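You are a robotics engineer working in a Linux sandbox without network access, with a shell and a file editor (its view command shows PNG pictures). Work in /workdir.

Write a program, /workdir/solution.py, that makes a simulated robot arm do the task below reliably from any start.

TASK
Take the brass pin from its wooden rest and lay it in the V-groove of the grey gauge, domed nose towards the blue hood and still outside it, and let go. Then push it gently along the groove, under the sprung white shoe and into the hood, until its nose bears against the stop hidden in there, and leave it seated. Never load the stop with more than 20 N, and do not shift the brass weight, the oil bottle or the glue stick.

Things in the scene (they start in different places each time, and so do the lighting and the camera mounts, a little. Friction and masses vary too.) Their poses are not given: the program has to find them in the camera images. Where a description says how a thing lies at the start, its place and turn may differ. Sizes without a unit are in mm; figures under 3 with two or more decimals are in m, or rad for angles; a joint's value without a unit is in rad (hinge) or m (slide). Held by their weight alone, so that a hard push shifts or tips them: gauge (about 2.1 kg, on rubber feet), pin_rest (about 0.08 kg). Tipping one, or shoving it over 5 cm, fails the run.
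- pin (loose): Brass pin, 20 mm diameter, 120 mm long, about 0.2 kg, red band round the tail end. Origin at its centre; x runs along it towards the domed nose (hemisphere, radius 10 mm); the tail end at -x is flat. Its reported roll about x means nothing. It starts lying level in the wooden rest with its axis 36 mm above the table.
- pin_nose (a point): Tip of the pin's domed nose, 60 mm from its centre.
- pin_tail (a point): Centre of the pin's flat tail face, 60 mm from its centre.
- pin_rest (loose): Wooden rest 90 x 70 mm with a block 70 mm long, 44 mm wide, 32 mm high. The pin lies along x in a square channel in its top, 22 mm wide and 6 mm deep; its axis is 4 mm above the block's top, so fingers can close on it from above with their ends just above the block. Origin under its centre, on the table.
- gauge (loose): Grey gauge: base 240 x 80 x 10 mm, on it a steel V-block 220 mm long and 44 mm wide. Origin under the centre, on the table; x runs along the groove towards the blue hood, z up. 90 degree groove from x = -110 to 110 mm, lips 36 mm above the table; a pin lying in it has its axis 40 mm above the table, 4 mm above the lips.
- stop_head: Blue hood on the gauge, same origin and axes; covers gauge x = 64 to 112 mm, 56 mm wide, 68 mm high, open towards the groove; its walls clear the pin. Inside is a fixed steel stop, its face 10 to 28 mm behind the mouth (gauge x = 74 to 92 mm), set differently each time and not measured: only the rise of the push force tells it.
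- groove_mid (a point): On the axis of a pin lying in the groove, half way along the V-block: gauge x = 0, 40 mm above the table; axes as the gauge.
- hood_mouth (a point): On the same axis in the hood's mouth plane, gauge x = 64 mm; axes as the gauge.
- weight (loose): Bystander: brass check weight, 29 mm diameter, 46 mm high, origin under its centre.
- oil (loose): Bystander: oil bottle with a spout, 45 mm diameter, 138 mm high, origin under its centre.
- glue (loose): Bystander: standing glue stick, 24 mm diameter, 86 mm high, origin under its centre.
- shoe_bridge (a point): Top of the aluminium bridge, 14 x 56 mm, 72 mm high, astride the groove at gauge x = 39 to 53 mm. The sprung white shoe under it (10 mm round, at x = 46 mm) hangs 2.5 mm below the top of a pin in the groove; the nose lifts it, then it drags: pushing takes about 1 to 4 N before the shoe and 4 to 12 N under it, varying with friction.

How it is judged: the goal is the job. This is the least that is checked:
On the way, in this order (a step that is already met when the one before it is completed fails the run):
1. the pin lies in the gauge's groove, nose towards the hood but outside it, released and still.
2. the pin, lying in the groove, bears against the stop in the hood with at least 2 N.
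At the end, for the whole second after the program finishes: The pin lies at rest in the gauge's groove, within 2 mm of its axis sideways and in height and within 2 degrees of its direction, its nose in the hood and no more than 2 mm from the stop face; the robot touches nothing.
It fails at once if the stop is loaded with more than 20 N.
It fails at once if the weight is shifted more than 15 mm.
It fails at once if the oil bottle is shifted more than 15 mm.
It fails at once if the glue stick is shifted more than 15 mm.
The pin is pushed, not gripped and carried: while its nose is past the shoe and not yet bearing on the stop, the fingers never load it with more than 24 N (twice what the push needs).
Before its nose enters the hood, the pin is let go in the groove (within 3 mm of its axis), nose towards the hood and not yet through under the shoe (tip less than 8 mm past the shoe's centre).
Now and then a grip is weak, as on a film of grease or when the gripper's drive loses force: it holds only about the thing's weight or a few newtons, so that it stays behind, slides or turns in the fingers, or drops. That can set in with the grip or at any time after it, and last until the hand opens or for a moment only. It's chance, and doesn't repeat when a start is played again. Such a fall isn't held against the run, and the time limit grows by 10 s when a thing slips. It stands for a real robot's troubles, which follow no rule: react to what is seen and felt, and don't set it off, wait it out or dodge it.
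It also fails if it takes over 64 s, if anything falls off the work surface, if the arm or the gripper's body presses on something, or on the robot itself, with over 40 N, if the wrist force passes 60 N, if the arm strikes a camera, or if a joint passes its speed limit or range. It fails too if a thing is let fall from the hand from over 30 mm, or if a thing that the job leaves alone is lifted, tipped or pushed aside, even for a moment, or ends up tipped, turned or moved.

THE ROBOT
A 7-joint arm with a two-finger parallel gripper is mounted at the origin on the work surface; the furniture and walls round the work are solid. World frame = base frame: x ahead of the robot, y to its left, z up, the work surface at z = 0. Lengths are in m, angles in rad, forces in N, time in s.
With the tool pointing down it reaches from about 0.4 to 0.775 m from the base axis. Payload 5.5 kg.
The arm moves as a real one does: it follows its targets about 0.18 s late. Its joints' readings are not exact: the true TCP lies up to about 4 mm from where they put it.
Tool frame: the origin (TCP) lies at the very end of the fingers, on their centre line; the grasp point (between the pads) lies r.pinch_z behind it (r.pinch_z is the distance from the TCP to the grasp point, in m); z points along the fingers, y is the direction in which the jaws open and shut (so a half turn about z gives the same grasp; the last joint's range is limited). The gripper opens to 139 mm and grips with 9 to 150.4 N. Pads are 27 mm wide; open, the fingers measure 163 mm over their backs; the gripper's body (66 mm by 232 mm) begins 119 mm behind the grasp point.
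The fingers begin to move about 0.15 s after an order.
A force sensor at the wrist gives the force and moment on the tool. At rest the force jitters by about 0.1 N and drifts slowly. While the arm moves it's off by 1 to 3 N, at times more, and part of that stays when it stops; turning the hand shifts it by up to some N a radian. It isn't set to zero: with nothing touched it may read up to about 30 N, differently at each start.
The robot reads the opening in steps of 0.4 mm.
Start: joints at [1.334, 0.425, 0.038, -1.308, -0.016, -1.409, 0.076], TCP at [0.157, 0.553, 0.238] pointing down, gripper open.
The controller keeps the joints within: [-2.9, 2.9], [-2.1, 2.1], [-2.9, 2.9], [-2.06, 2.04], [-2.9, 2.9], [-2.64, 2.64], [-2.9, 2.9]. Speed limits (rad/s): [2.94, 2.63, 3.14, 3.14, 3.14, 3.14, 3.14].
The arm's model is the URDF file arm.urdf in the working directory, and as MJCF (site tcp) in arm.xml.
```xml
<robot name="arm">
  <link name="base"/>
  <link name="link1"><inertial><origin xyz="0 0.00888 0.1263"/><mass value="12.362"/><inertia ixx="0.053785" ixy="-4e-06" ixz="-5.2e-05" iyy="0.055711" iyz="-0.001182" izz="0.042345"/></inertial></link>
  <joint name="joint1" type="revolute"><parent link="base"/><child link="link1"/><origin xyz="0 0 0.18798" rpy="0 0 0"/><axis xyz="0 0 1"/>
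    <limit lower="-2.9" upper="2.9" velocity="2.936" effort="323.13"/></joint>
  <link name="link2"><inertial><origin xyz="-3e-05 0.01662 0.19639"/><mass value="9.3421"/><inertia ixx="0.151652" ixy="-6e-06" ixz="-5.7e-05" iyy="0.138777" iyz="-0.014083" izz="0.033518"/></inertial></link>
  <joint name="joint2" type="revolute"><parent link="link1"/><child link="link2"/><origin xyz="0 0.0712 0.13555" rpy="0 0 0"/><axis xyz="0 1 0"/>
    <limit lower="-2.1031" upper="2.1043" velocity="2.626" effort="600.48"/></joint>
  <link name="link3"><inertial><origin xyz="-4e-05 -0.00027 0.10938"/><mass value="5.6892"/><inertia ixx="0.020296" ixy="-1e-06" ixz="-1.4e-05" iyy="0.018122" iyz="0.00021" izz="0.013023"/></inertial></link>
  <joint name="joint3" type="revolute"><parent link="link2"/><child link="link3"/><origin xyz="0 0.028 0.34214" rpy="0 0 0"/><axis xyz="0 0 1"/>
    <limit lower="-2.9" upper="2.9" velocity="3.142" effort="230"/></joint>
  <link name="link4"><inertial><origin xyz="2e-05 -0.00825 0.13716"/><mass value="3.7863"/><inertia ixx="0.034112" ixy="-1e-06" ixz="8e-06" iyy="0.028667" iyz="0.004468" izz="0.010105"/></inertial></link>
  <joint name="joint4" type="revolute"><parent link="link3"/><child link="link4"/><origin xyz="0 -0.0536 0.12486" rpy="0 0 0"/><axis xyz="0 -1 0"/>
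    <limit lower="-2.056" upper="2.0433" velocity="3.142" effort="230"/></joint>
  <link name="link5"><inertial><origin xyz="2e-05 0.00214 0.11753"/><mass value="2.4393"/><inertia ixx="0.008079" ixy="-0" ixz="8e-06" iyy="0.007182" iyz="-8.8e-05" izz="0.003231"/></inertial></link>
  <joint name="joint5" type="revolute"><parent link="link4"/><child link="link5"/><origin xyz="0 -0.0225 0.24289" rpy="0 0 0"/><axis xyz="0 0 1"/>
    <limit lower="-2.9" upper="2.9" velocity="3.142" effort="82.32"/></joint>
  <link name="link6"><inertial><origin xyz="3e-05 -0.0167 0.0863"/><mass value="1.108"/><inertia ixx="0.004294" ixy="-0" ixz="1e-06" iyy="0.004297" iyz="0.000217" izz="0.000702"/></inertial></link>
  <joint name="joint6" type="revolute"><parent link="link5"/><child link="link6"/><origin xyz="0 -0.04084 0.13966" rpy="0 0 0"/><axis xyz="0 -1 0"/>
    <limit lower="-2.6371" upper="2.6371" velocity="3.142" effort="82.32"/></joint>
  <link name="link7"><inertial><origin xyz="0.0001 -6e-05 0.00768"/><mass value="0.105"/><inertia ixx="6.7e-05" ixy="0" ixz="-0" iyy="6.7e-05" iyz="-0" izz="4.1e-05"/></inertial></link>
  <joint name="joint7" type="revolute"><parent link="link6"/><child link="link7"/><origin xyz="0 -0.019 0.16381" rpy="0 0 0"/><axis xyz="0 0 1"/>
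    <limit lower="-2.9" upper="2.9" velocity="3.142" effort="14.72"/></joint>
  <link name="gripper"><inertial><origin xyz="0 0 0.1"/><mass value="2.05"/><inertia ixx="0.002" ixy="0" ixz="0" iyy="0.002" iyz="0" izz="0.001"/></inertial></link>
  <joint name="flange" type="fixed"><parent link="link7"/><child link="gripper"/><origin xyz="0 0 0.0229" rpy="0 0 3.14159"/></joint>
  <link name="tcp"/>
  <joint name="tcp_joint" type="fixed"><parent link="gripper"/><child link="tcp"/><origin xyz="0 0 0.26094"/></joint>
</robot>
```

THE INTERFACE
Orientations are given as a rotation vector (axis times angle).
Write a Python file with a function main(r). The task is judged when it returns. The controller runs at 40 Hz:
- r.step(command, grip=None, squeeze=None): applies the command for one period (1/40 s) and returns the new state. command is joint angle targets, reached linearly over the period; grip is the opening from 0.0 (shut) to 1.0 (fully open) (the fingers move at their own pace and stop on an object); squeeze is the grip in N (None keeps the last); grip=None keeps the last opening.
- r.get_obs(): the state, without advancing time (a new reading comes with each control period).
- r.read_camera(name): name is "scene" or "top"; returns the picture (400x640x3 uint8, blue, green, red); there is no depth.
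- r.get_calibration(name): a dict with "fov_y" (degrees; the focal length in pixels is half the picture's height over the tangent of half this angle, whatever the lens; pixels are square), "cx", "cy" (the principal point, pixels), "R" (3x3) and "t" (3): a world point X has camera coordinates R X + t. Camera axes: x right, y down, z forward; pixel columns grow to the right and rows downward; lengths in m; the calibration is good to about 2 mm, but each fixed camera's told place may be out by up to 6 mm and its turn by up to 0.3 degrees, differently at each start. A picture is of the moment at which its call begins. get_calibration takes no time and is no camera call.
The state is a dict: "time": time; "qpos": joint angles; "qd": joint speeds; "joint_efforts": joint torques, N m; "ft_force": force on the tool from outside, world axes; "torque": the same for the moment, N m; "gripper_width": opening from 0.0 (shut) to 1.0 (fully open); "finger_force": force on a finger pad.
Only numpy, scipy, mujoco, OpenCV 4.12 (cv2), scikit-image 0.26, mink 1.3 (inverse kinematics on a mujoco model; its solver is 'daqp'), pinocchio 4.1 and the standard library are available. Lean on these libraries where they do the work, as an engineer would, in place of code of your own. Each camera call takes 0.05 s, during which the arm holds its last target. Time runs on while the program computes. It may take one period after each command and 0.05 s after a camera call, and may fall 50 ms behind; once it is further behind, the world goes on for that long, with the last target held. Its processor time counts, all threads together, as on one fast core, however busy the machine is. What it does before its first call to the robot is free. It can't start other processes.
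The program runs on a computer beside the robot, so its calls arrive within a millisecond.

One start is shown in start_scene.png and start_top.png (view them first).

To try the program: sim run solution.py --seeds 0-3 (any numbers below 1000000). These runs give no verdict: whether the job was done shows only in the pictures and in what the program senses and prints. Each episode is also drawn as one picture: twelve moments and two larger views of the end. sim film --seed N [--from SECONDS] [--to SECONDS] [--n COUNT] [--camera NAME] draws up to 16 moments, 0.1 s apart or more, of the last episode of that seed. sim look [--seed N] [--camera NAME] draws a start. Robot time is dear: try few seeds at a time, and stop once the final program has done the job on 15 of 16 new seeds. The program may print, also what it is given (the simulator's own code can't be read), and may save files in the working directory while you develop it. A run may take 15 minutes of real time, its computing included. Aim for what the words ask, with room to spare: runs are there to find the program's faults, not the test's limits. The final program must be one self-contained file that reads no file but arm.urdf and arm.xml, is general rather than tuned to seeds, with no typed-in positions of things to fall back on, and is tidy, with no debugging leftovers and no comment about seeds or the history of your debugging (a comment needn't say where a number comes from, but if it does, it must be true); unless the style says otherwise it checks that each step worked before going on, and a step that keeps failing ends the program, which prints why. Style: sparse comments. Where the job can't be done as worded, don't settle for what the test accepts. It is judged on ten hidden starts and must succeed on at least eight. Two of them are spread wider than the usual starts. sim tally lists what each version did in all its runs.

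View /workdir/start_scene.png

View /workdir/start_top.png

```bash
cd /workdir; ls -la; cat arm.xml; sim --help; nproc
```

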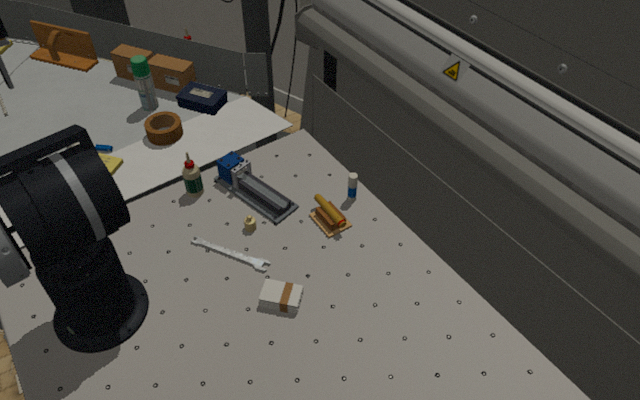

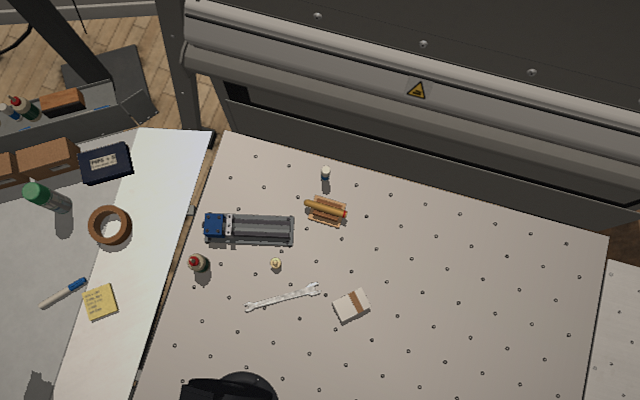

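```text
total 764
drwxr-xr-x  3 agent agent   4096 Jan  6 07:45 .
drwxr-xr-x 23 root  root    4096 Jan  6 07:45 ..
-rw-r--r--  1 agent agent   3478 Jan  1  1970 arm.urdf
-rw-r--r--  1 agent agent   2420 Jan  1  1970 arm.xml
drwxr-xr-x  2 agent agent   4096 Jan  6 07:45 pics
-rw-r--r--  1 agent agent 444400 Jan  1  1970 start_scene.png
-rw-r--r--  1 agent agent 312641 Jan  1  1970 start_top.png
<mujoco model="arm">
  <compiler angle="radian" eulerseq="XYZ"/>
  <worldbody>
    <body name="link1" pos="0 0 0.18798" euler="0 0 0">
      <joint name="joint1" axis="0 0 1" range="-2.9 2.9" armature="12.3"/>
      <inertial pos="0 0.00888 0.1263" mass="12.362" fullinertia="0.053785 0.055711 0.042345 -4e-06 -5.2e-05 -0.001182"/>
      <body name="link2" pos="0 0.0712 0.13555" euler="0 0 0">
        <joint name="joint2" axis="0 1 0" range="-2.1031 2.1043" armature="34"/>
        <inertial pos="-3e-05 0.01662 0.19639" mass="9.3421" fullinertia="0.151652 0.138777 0.033518 -6e-06 -5.7e-05 -0.014083"/>
        <body name="link3" pos="0 0.028 0.34214" euler="0 0 0">
          <joint name="joint3" axis="0 0 1" range="-2.9 2.9" armature="4.43"/>
          <inertial pos="-4e-05 -0.00027 0.10938" mass="5.6892" fullinertia="0.020296 0.018122 0.013023 -1e-06 -1.4e-05 0.00021"/>
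          <body name="link4" pos="0 -0.0536 0.12486" euler="0 0 0">
            <joint name="joint4" axis="0 -1 0" range="-2.056 2.0433" armature="3.27"/>
            <inertial pos="2e-05 -0.00825 0.13716" mass="3.7863" fullinertia="0.034112 0.028667 0.010105 -1e-06 8e-06 0.004468"/>
            <body name="link5" pos="0 -0.0225 0.24289" euler="0 0 0">
              <joint name="joint5" axis="0 0 1" range="-2.9 2.9" armature="0.524"/>
              <inertial pos="2e-05 0.00214 0.11753" mass="2.4393" fullinertia="0.008079 0.007182 0.003231 -0 8e-06 -8.8e-05"/>
              <body name="link6" pos="0 -0.04084 0.13966" euler="0 0 0">
                <joint name="joint6" axis="0 -1 0" range="-2.6371 2.6371" armature="0.489"/>
                <inertial pos="3e-05 -0.0167 0.0863" mass="1.108" fullinertia="0.004294 0.004297 0.000702 -0 1e-06 0.000217"/>
                <body name="link7" pos="0 -0.019 0.16381" euler="0 0 0">
                  <joint name="joint7" axis="0 0 1" range="-2.9 2.9" armature="0.0973"/>
                  <inertial pos="0.0001 -6e-05 0.00768" mass="0.105" fullinertia="6.7e-05 6.7e-05 4.1e-05 0 -0 -0"/>
                  <body name="gripper" pos="0 0 0.0229" euler="0 0 3.14159">
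                    <inertial pos="0 0 0.100" mass="2.05" diaginertia="0.002 0.002 0.001"/>
                    <site name="tcp" pos="0 0 0.26094"/>
                  </body>
                </body>
              </body>
            </body>
          </body>
        </body>
      </body>
    </body>
  </worldbody>
</mujoco>usage: sim [-h] {run,look,film,tally} ...

positional arguments:
  {run,look,film,tally}

options:
  -h, --help            show this help message and exit
4
```

```bash
cd /workdir; sim run --help; sim look --help; sim film --help; sim tally; ls pics
mkdir -p data
cat > cap.py <<'E'
import numpy as np, pickle, time, os
def main(r):
    d={'obs':r.get_obs(),'pinch':r.pinch_z}
    for n in ('scene','top'):
        d[n]=[r.read_camera(n) for _ in range(4)]
        d[n+'_cal']=r.get_calibration(n)
    k=len(os.listdir('data'))
    print([a for a in dir(r) if not a.startswith('_')])
    print(d['obs'],d['pinch'],d['scene_cal'],d['top_cal'])
    pickle.dump(d,open('data/s%d_%d.pkl'%(k,os.getpid()),'wb'))
E
sim run cap.py --seeds 0; ls data pics
```

```text
usage: sim run [-h] [--seeds SEEDS] [--film] program

positional arguments:
  program

options:
  -h, --help     show this help message and exit
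  --seeds SEEDS
  --film
usage: sim look [-h] [--seed SEED] [--camera CAMERA]

options:
  -h, --help       show this help message and exit
  --seed SEED
  --camera CAMERA
usage: sim film [-h] [--seed SEED] [--from START] [--to STOP] [--n N]
                [--camera CAMERA]

options:
  -h, --help       show this help message and exit
  --seed SEED
  --from START
  --to STOP
  --n N
  --camera CAMERA
no runs yet
seed 0: ran (1.7 s)
  peaks (forces smoothed over 0.04 s; joint_speed as a share of its limit): {'wrist_N': 0.06, 'joint_speed': 0.0}
  printed:
    ['MotionError', 'get_calibration', 'get_obs', 'pinch_z', 'read_camera', 'step']
    {'time': 0.0, 'qpos': array([ 1.33359495,  0.42478248,  0.03767903, -1.30898244, -0.01553615,
           -1.40882072,  0.07641037]), 'qd': array([-0.00137129, -0.00072982, -0.00093153,  0.00011652,  0.00019217,
            0.00153126,  0.00042453]), 'joint_efforts': array([-1.36798955e-02, -7.22188178e+01, -3.03163960e+00,  2.58533177e+01,
           -1.84530097e+00,  2.73068874e-02,  8.31733471e-03]), 'ft_force': array([ 3.0244974 ,  5.82354954, -9.75511276]), 'torque': array([ 0.14524425, -0.18374044, -0.06601795]), 'finger_force': 0.0, 'gripper_width': 1.0004902667627975} 0.0115 {'fov_y': 40.374848584213, 'cx': 309.9984682011923, 'cy': 195.1860022954652, 'R': array([[ 0.60419129, -0.79646993, -0.02425956],
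           [-0.58394179, -0.42184455, -0.69358429],
           [ 0.54218527,  0.43322376, -0.71996688]]), 't': array([-0.44952019,  0.23844963,  1.20421651])} {'fov_y': 42.70702609061307, 'cx': 305.1187362074179, 'cy': 204.73627198057412, 'R': array([[ 0.00258566, -0.9999939 ,  0.00234993],
           [-0.98277168, -0.0029754 , -0.18479981],
           [ 0.18480567, -0.00183162, -0.98277338]]), 't': array([-0.17914153,  0.50603427,  1.29307745])}
1 run
data:
s0_922.pkl

pics:
```

```bash
cd /workdir; sed -i '/print/d' cap.py; for s in 1 2 3 4 5 6 7 8 9 10 11; do sim run cap.py --seeds $s >/dev/null; done; ls -tr data; ls . pics; sim tally
cat > util.py <<'E'
import pickle,glob,numpy as np,cv2
def load(k): return pickle.load(open(glob.glob('data/s%d_*'%k)[0],'rb'))
E
python -c "
from util import *
for n in ('top','scene'):
  ims=[load(k)[n][0] for k in range(12)]
  cv2.imwrite('m_%s.png'%n,np.vstack([np.hstack(ims[i:i+3]) for i in range(0,12,3)]))
for k in range(12):
  d=load(k)
  for n in ('top','scene'):
    c=d[n+'_cal'];print(k,n,round(c['fov_y'],1),round(c['cx']),round(c['cy']),(-c['R'].T@c['t']).round(3),c['R'][2].round(2),end=' | ')
  print(d['obs']['qpos'].round(2))
"
```

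```text
s0_922.pkl
s1_950.pkl
s2_962.pkl
s3_974.pkl
s4_986.pkl
s5_998.pkl
s6_1010.pkl
s7_1022.pkl
s8_1034.pkl
s9_1046.pkl
s10_1058.pkl
s11_1070.pkl
.:
arm.urdf
arm.xml
cap.py
data
pics
start_scene.png
start_top.png

pics:
version 1, cap.py: 1 runs, on seeds 0; peak wrist force 0 N, highest fall 0 mm, largest shift of a thing to be left alone 0 mm
version 2, cap.py: 11 runs, on seeds 1-11; peak wrist force 0 N, highest fall 0 mm, largest shift of a thing to be left alone 0 mm
The program as it stands hasn't run.
0 top 42.7 305 205 [ 0.259 -0.175  1.365] [ 0.18 -0.   -0.98] | 0 scene 40.4 310 195 [-0.242 -0.779  1.021] [ 0.54  0.43 -0.72] | [ 1.33  0.42  0.04 -1.31 -0.02 -1.41  0.08]
1 top 42.7 305 205 [ 0.259 -0.186  1.36 ] [ 0.16 -0.01 -0.99] | 1 scene 40.4 310 195 [-0.226 -0.761  1.024] [ 0.55  0.43 -0.71] | [ 1.33  0.42  0.04 -1.31 -0.02 -1.41  0.08]
2 top 42.7 305 205 [ 0.245 -0.193  1.389] [ 0.18  0.   -0.98] | 2 scene 40.4 310 195 [-0.247 -0.779  1.03 ] [ 0.55  0.43 -0.72] | [ 1.33  0.42  0.04 -1.31 -0.02 -1.41  0.08]
3 top 42.7 305 205 [ 0.26  -0.194  1.384] [ 0.17  0.   -0.99] | 3 scene 40.4 310 195 [-0.237 -0.768  1.034] [ 0.54  0.44 -0.72] | [ 1.33  0.42  0.04 -1.31 -0.02 -1.41  0.08]
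4 top 42.7 305 205 [ 0.261 -0.188  1.357] [ 0.19 -0.01 -0.98] | 4 scene 40.4 310 195 [-0.231 -0.757  1.046] [ 0.54  0.42 -0.73] | [ 1.33  0.42  0.04 -1.31 -0.02 -1.41  0.08]
5 top 42.7 305 205 [ 0.235 -0.188  1.387] [ 0.19 -0.   -0.98] | 5 scene 40.4 310 195 [-0.235 -0.751  1.023] [ 0.56  0.43 -0.7 ] | [ 1.33  0.42  0.04 -1.31 -0.02 -1.41  0.08]
6 top 42.7 305 205 [ 0.243 -0.206  1.388] [ 0.18  0.   -0.98] | 6 scene 40.4 310 195 [-0.224 -0.751  1.047] [ 0.55  0.43 -0.72] | [ 1.33  0.42  0.04 -1.31 -0.02 -1.41  0.08]
7 top 42.7 305 205 [ 0.26  -0.177  1.357] [ 0.17 -0.03 -0.99] | 7 scene 40.4 310 195 [-0.256 -0.772  1.018] [ 0.57  0.43 -0.7 ] | [ 1.33  0.42  0.04 -1.31 -0.02 -1.41  0.08]
8 top 42.7 305 205 [ 0.234 -0.181  1.379] [ 0.2  -0.01 -0.98] | 8 scene 40.4 310 195 [-0.257 -0.76   1.042] [ 0.57  0.42 -0.71] | [ 1.33  0.42  0.04 -1.31 -0.02 -1.41  0.08]
9 top 42.7 305 205 [ 0.233 -0.192  1.384] [ 0.2   0.01 -0.98] | 9 scene 40.4 310 195 [-0.246 -0.747  1.022] [ 0.56  0.42 -0.72] | [ 1.33  0.42  0.04 -1.31 -0.02 -1.41  0.08]
10 top 42.7 305 205 [ 0.248 -0.191  1.391] [ 0.18 -0.01 -0.98] | 10 scene 40.4 310 195 [-0.255 -0.758  1.02 ] [ 0.57  0.42 -0.71] | [ 1.33  0.42  0.04 -1.31 -0.02 -1.41  0.08]
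11 top 42.7 305 205 [ 0.236 -0.189  1.358] [ 0.2   0.   -0.98] | 11 scene 40.4 310 195 [-0.255 -0.755  1.042] [ 0.54  0.43 -0.72] | [ 1.33  0.42  0.04 -1.31 -0.02 -1.41  0.08]
```

View /workdir/m_top.png

View /workdir/m_scene.png

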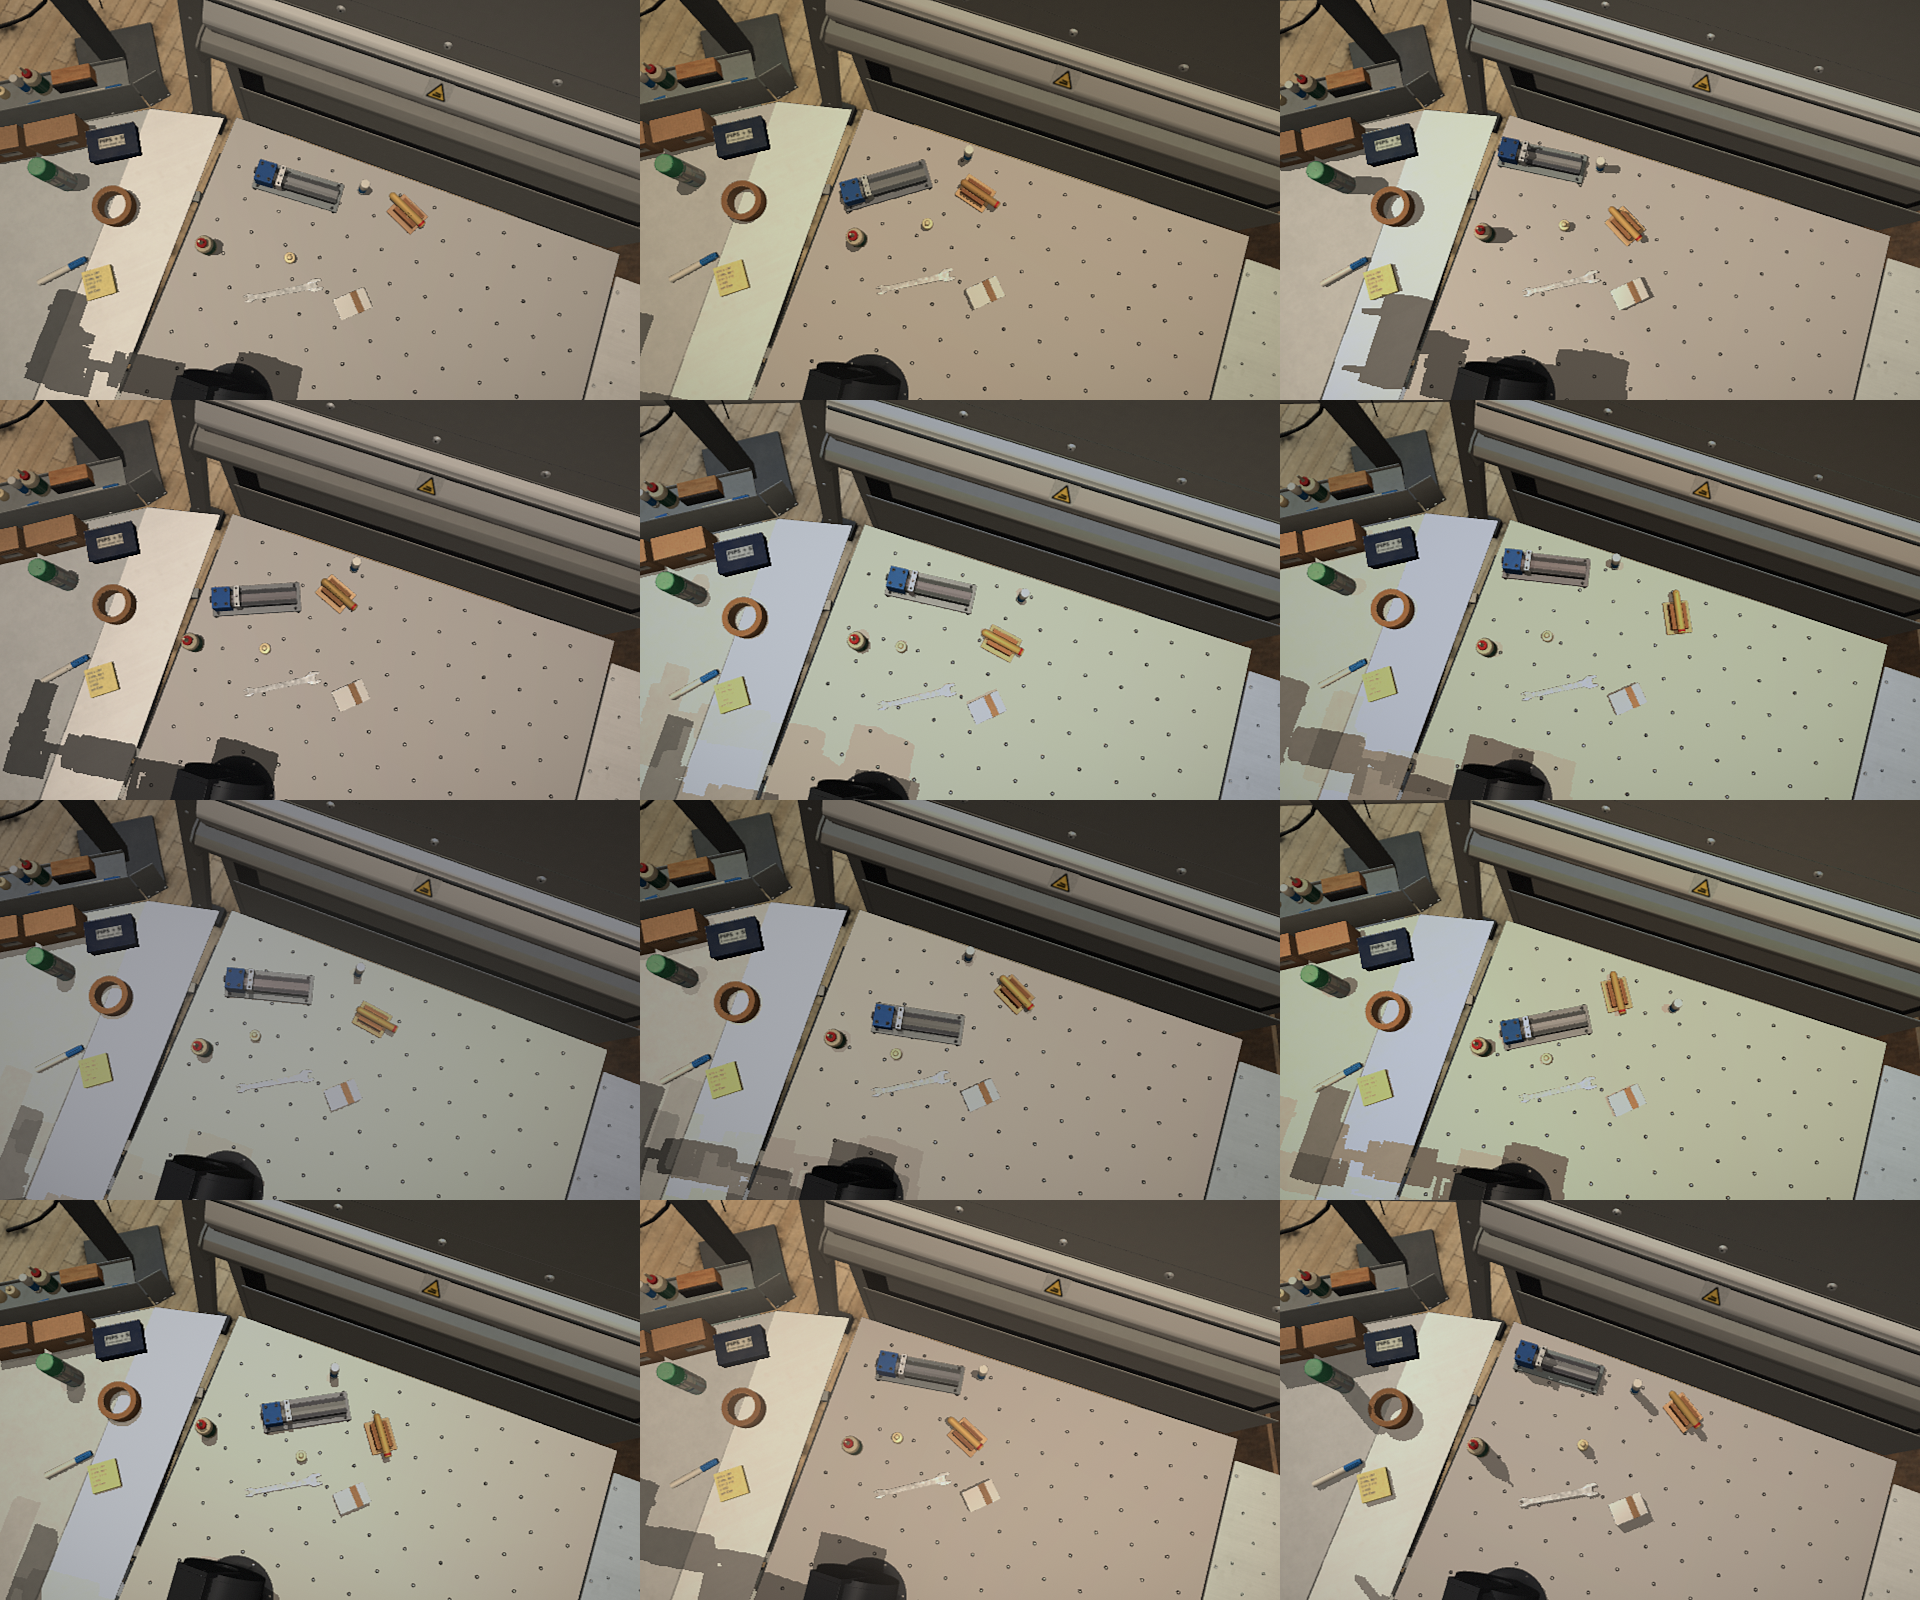

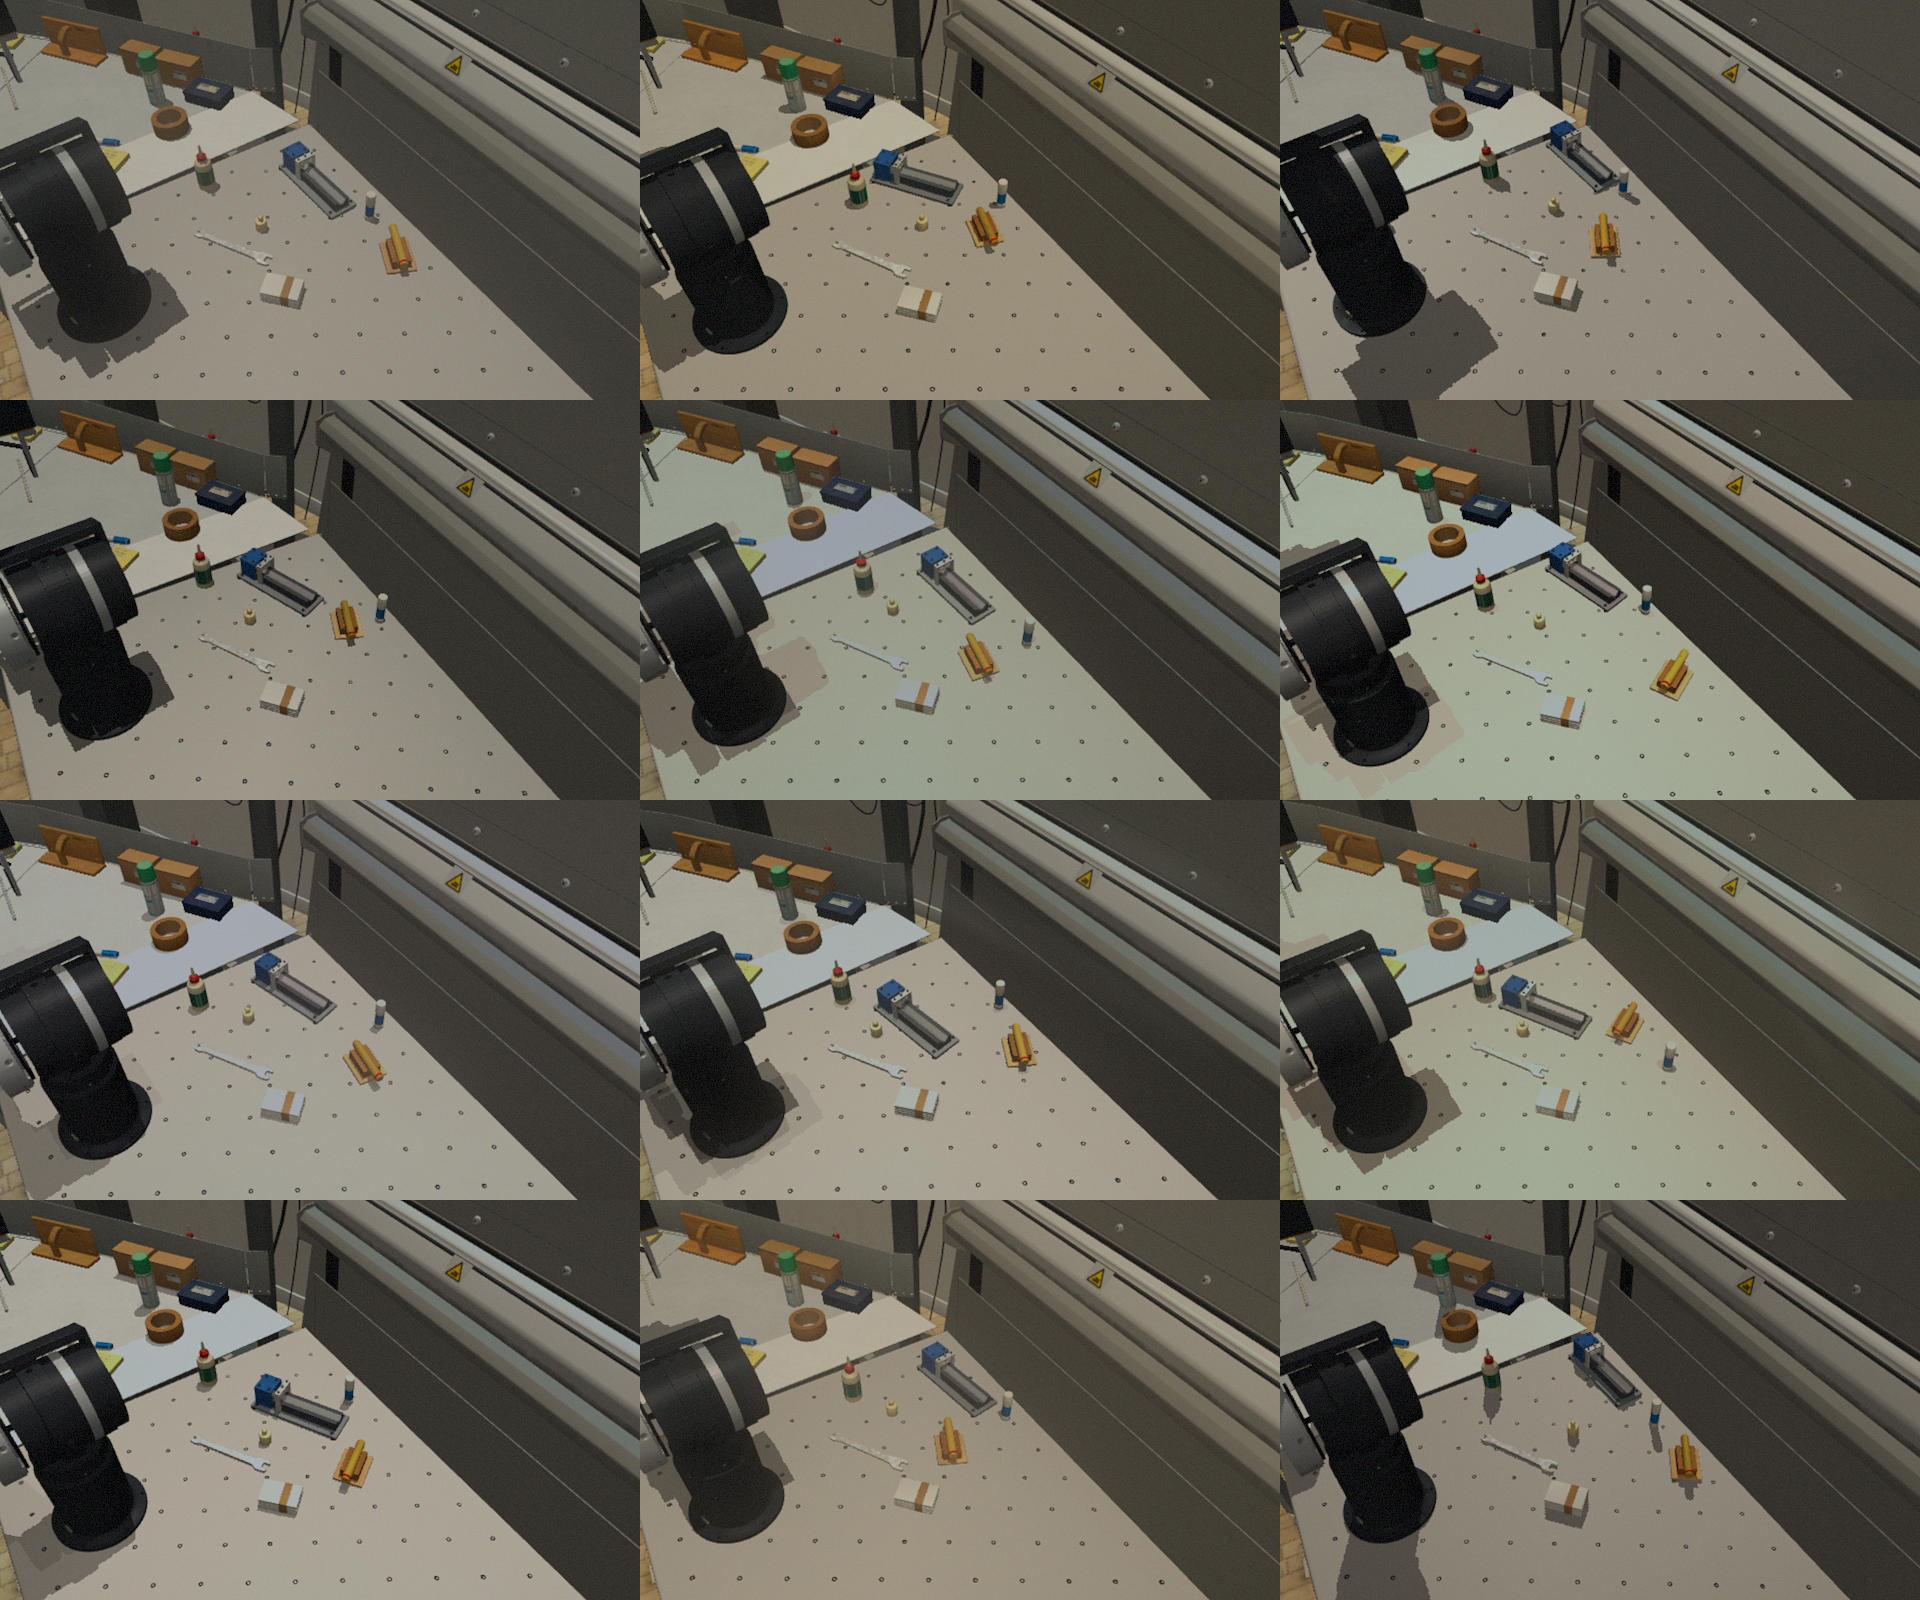

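```bash
cd /workdir; python -c "
from util import *
rows=[]
for k in (0,5,6,11):
  d=load(k)
  a=np.mean(d['top'],0).astype('u1')[125:265,190:440]; b=np.mean(d['scene'],0).astype('u1')[135:295,180:430]
  rows.append(np.hstack([cv2.resize(np.pad(a,((0,20),(0,0),(0,0))),None,fx=4,fy=4,interpolation=cv2.INTER_CUBIC),cv2.resize(b,None,fx=4,fy=4,interpolation=cv2.INTER_CUBIC)]))
  print(np.std(d['top'],0).mean(),np.std(d['scene'],0).mean())
cv2.imwrite('z.png',np.vstack(rows[:2]));cv2.imwrite('z2.png',np.vstack(rows[2:]))
"
```

View /workdir/z.png

View /workdir/z2.png

```text
0.44845548785951117 1.8975281150469065
0.47105721925100535 2.112612983344238
0.47038805680714857 1.9707407928844913
0.46075730203114834 2.2320075948958347
```

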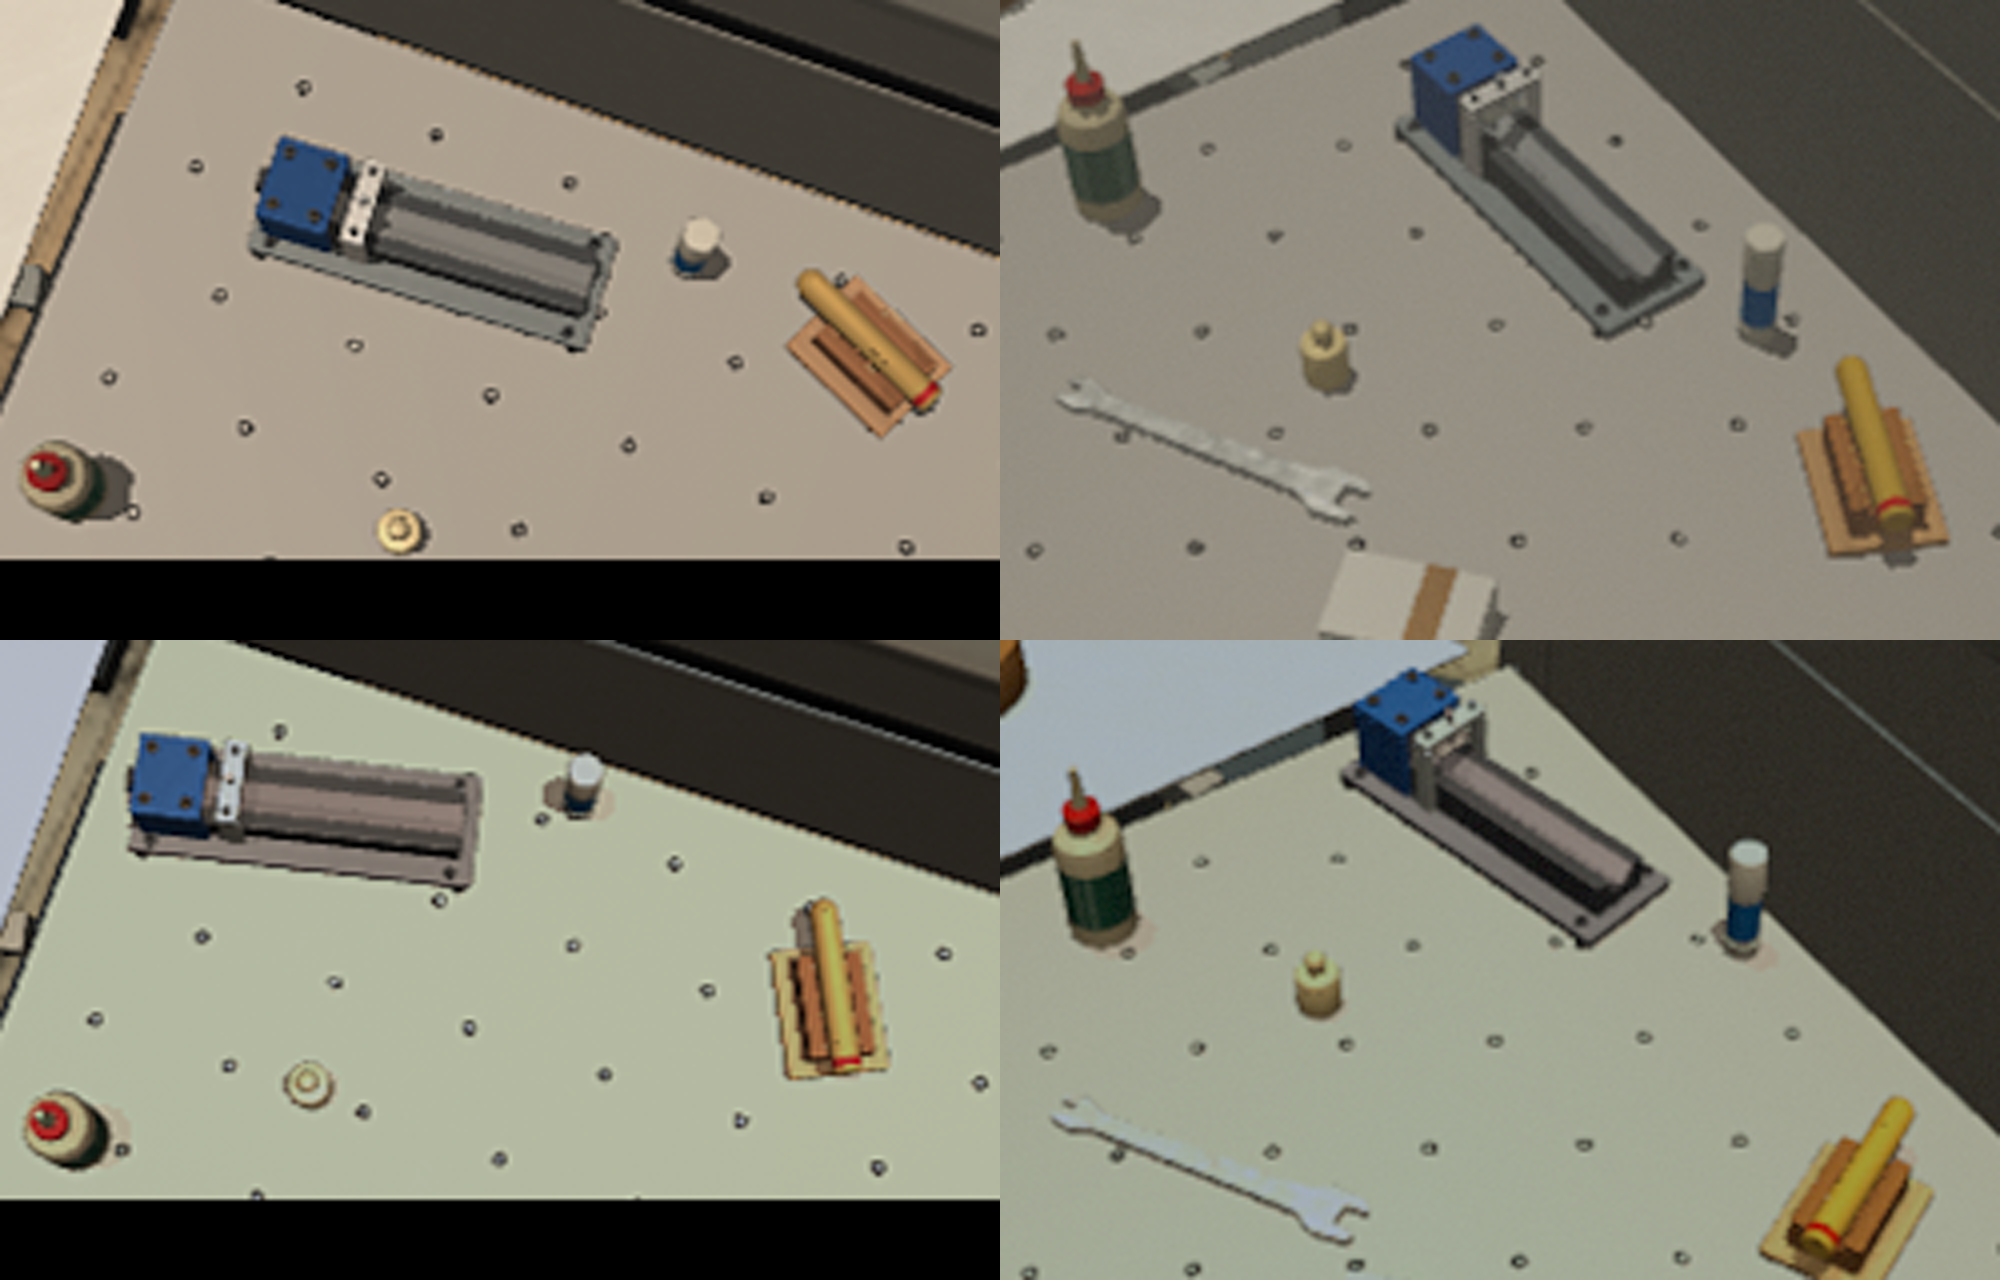

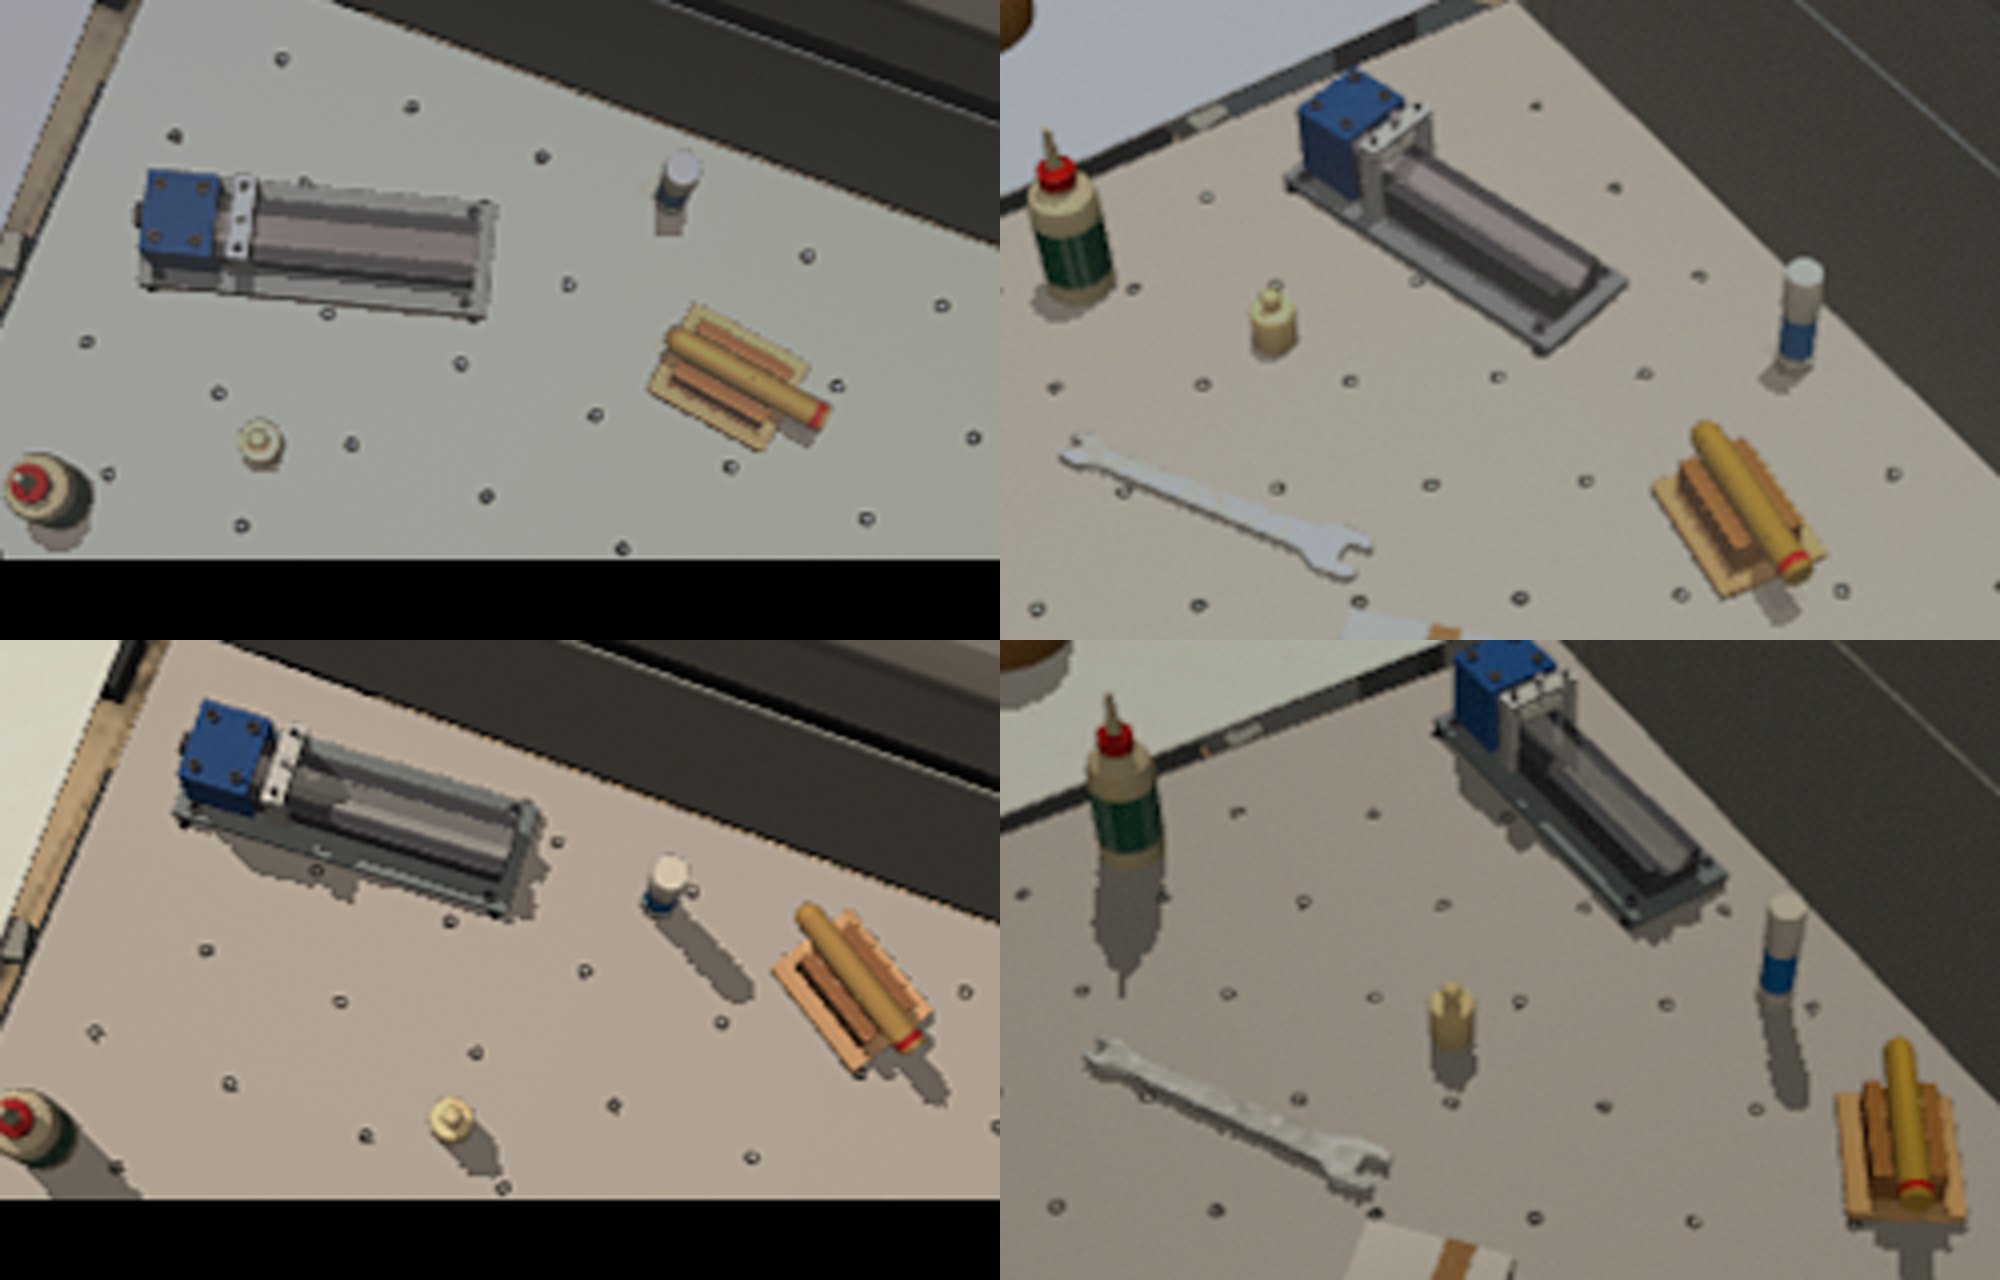

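```bash
cd /workdir; cat >> util.py <<'E'
def K(c):
    f=200/np.tan(np.radians(c['fov_y'])/2); return np.array([[f,0,c['cx']],[0,f,c['cy']],[0,0,1]])
def P(c): return K(c)@np.c_[c['R'],c['t']]
def back(c,uv,z):
    o=-c['R'].T@c['t']; d=c['R'].T@np.linalg.solve(K(c),[*uv,1]); return o+d*(z-o[2])/d[2]
def tri(d,a,b):
    X=cv2.triangulatePoints(P(d['top_cal']),P(d['scene_cal']),np.array(a,float),np.array(b,float));return (X[:3]/X[3]).ravel()
E
python -c "
from util import *
d=load(0)
print('triangle',tri(d,(436,93),(455,66)))
print('bolt',tri(d,(448,45),(475,13)),tri(d,(558,82),(564,62)))
print('bar end',tri(d,(199,45),(303,30)))
print('corner',tri(d,(233,118),(309,125)), back(d['top_cal'],(618,253),0))
print('can',tri(d,(38,168),(148,57)))
for k in range(12):
  d=load(k);c=d['top_cal'];g=cv2.cvtColor(d['top'][0],6)
  bh=cv2.morphologyEx(g,cv2.MORPH_BLACKHAT,np.ones((7,7)))
  n,l,s,ce=cv2.connectedComponentsWithStats((bh>35).astype('u1'))
  pts=np.array([back(c,p,0)[:2] for p,q in zip(ce,s) if 4<=q[2]<=6 and 4<=q[3]<=6 and q[4]>6])
  if k<3:
    a=np.radians(-19);pts=pts[(pts[:,1]<0.1)&(pts[:,0]<0.7)]
    from scipy.spatial import cKDTree
    t=cKDTree(pts);pr=np.array(list(t.query_pairs(0.11)));v=pts[pr[:,0]]-pts[pr[:,1]];L=np.linalg.norm(v,axis=1);m=L>0.08
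    an=np.angle(np.mean(np.exp(4j*np.arctan2(v[m,1],v[m,0]))))/4;p=np.median(L[m]);print(p,np.degrees(an))
    Rm=np.array([[np.cos(an),np.sin(an)],[-np.sin(an),np.cos(an)]]);u=pts@Rm.T/p;o=np.angle(np.exp(2j*np.pi*u).mean(0))/2/np.pi;ij=np.round(u-o);ok=np.abs(u-o-ij).max(1)<.15
    H,_=cv2.findHomography(ij[ok],pts[ok]);e=cv2.perspectiveTransform(ij[ok][None],H)[0]-pts[ok];print(ok.sum(),e.std(0)*1e3,abs(e).max()*1e3)
"
```

```text
triangle [ 0.66136035 -0.43406596  0.41831029]
bolt [ 0.71448093 -0.43416387  0.50795197] [ 0.64470519 -0.62843376  0.5069421 ]
bar end [0.8407179  0.07931515 0.25330179]
corner [ 0.76919607  0.02566207 -0.01445532] [ 0.38679893 -1.01387614  0.        ]
can [0.57549554 0.46915603 0.16093324]
0.09290193521890974 31.550182596414444
4 [119.74042459  59.75965146] 316.9823966355212
0.0926193468259436 30.053119619959627
7 [5.32497128 2.66128155] 8.198498071916804
0.09300251842652357 27.72858875380127
8 [6.23615052 3.92736529] 10.706032568389423
```

```bash
cd /workdir; python -c "
from util import *
d=load(3)
cv2.imwrite('z.png',np.vstack([cv2.resize(np.clip(np.mean(d[n],0)[0:200,170:490]*1.6,0,255).astype('u1'),None,fx=4,fy=4,interpolation=cv2.INTER_CUBIC) for n in ('top','scene')]))
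"; sim look --seed 11 --camera nope; sim film --seed 11 --n 1; ls pics
```

View /workdir/z.png

```text
picture: /workdir/pics/part_0_11.png
part_0_11.png
refused: cameras: scene, top
```

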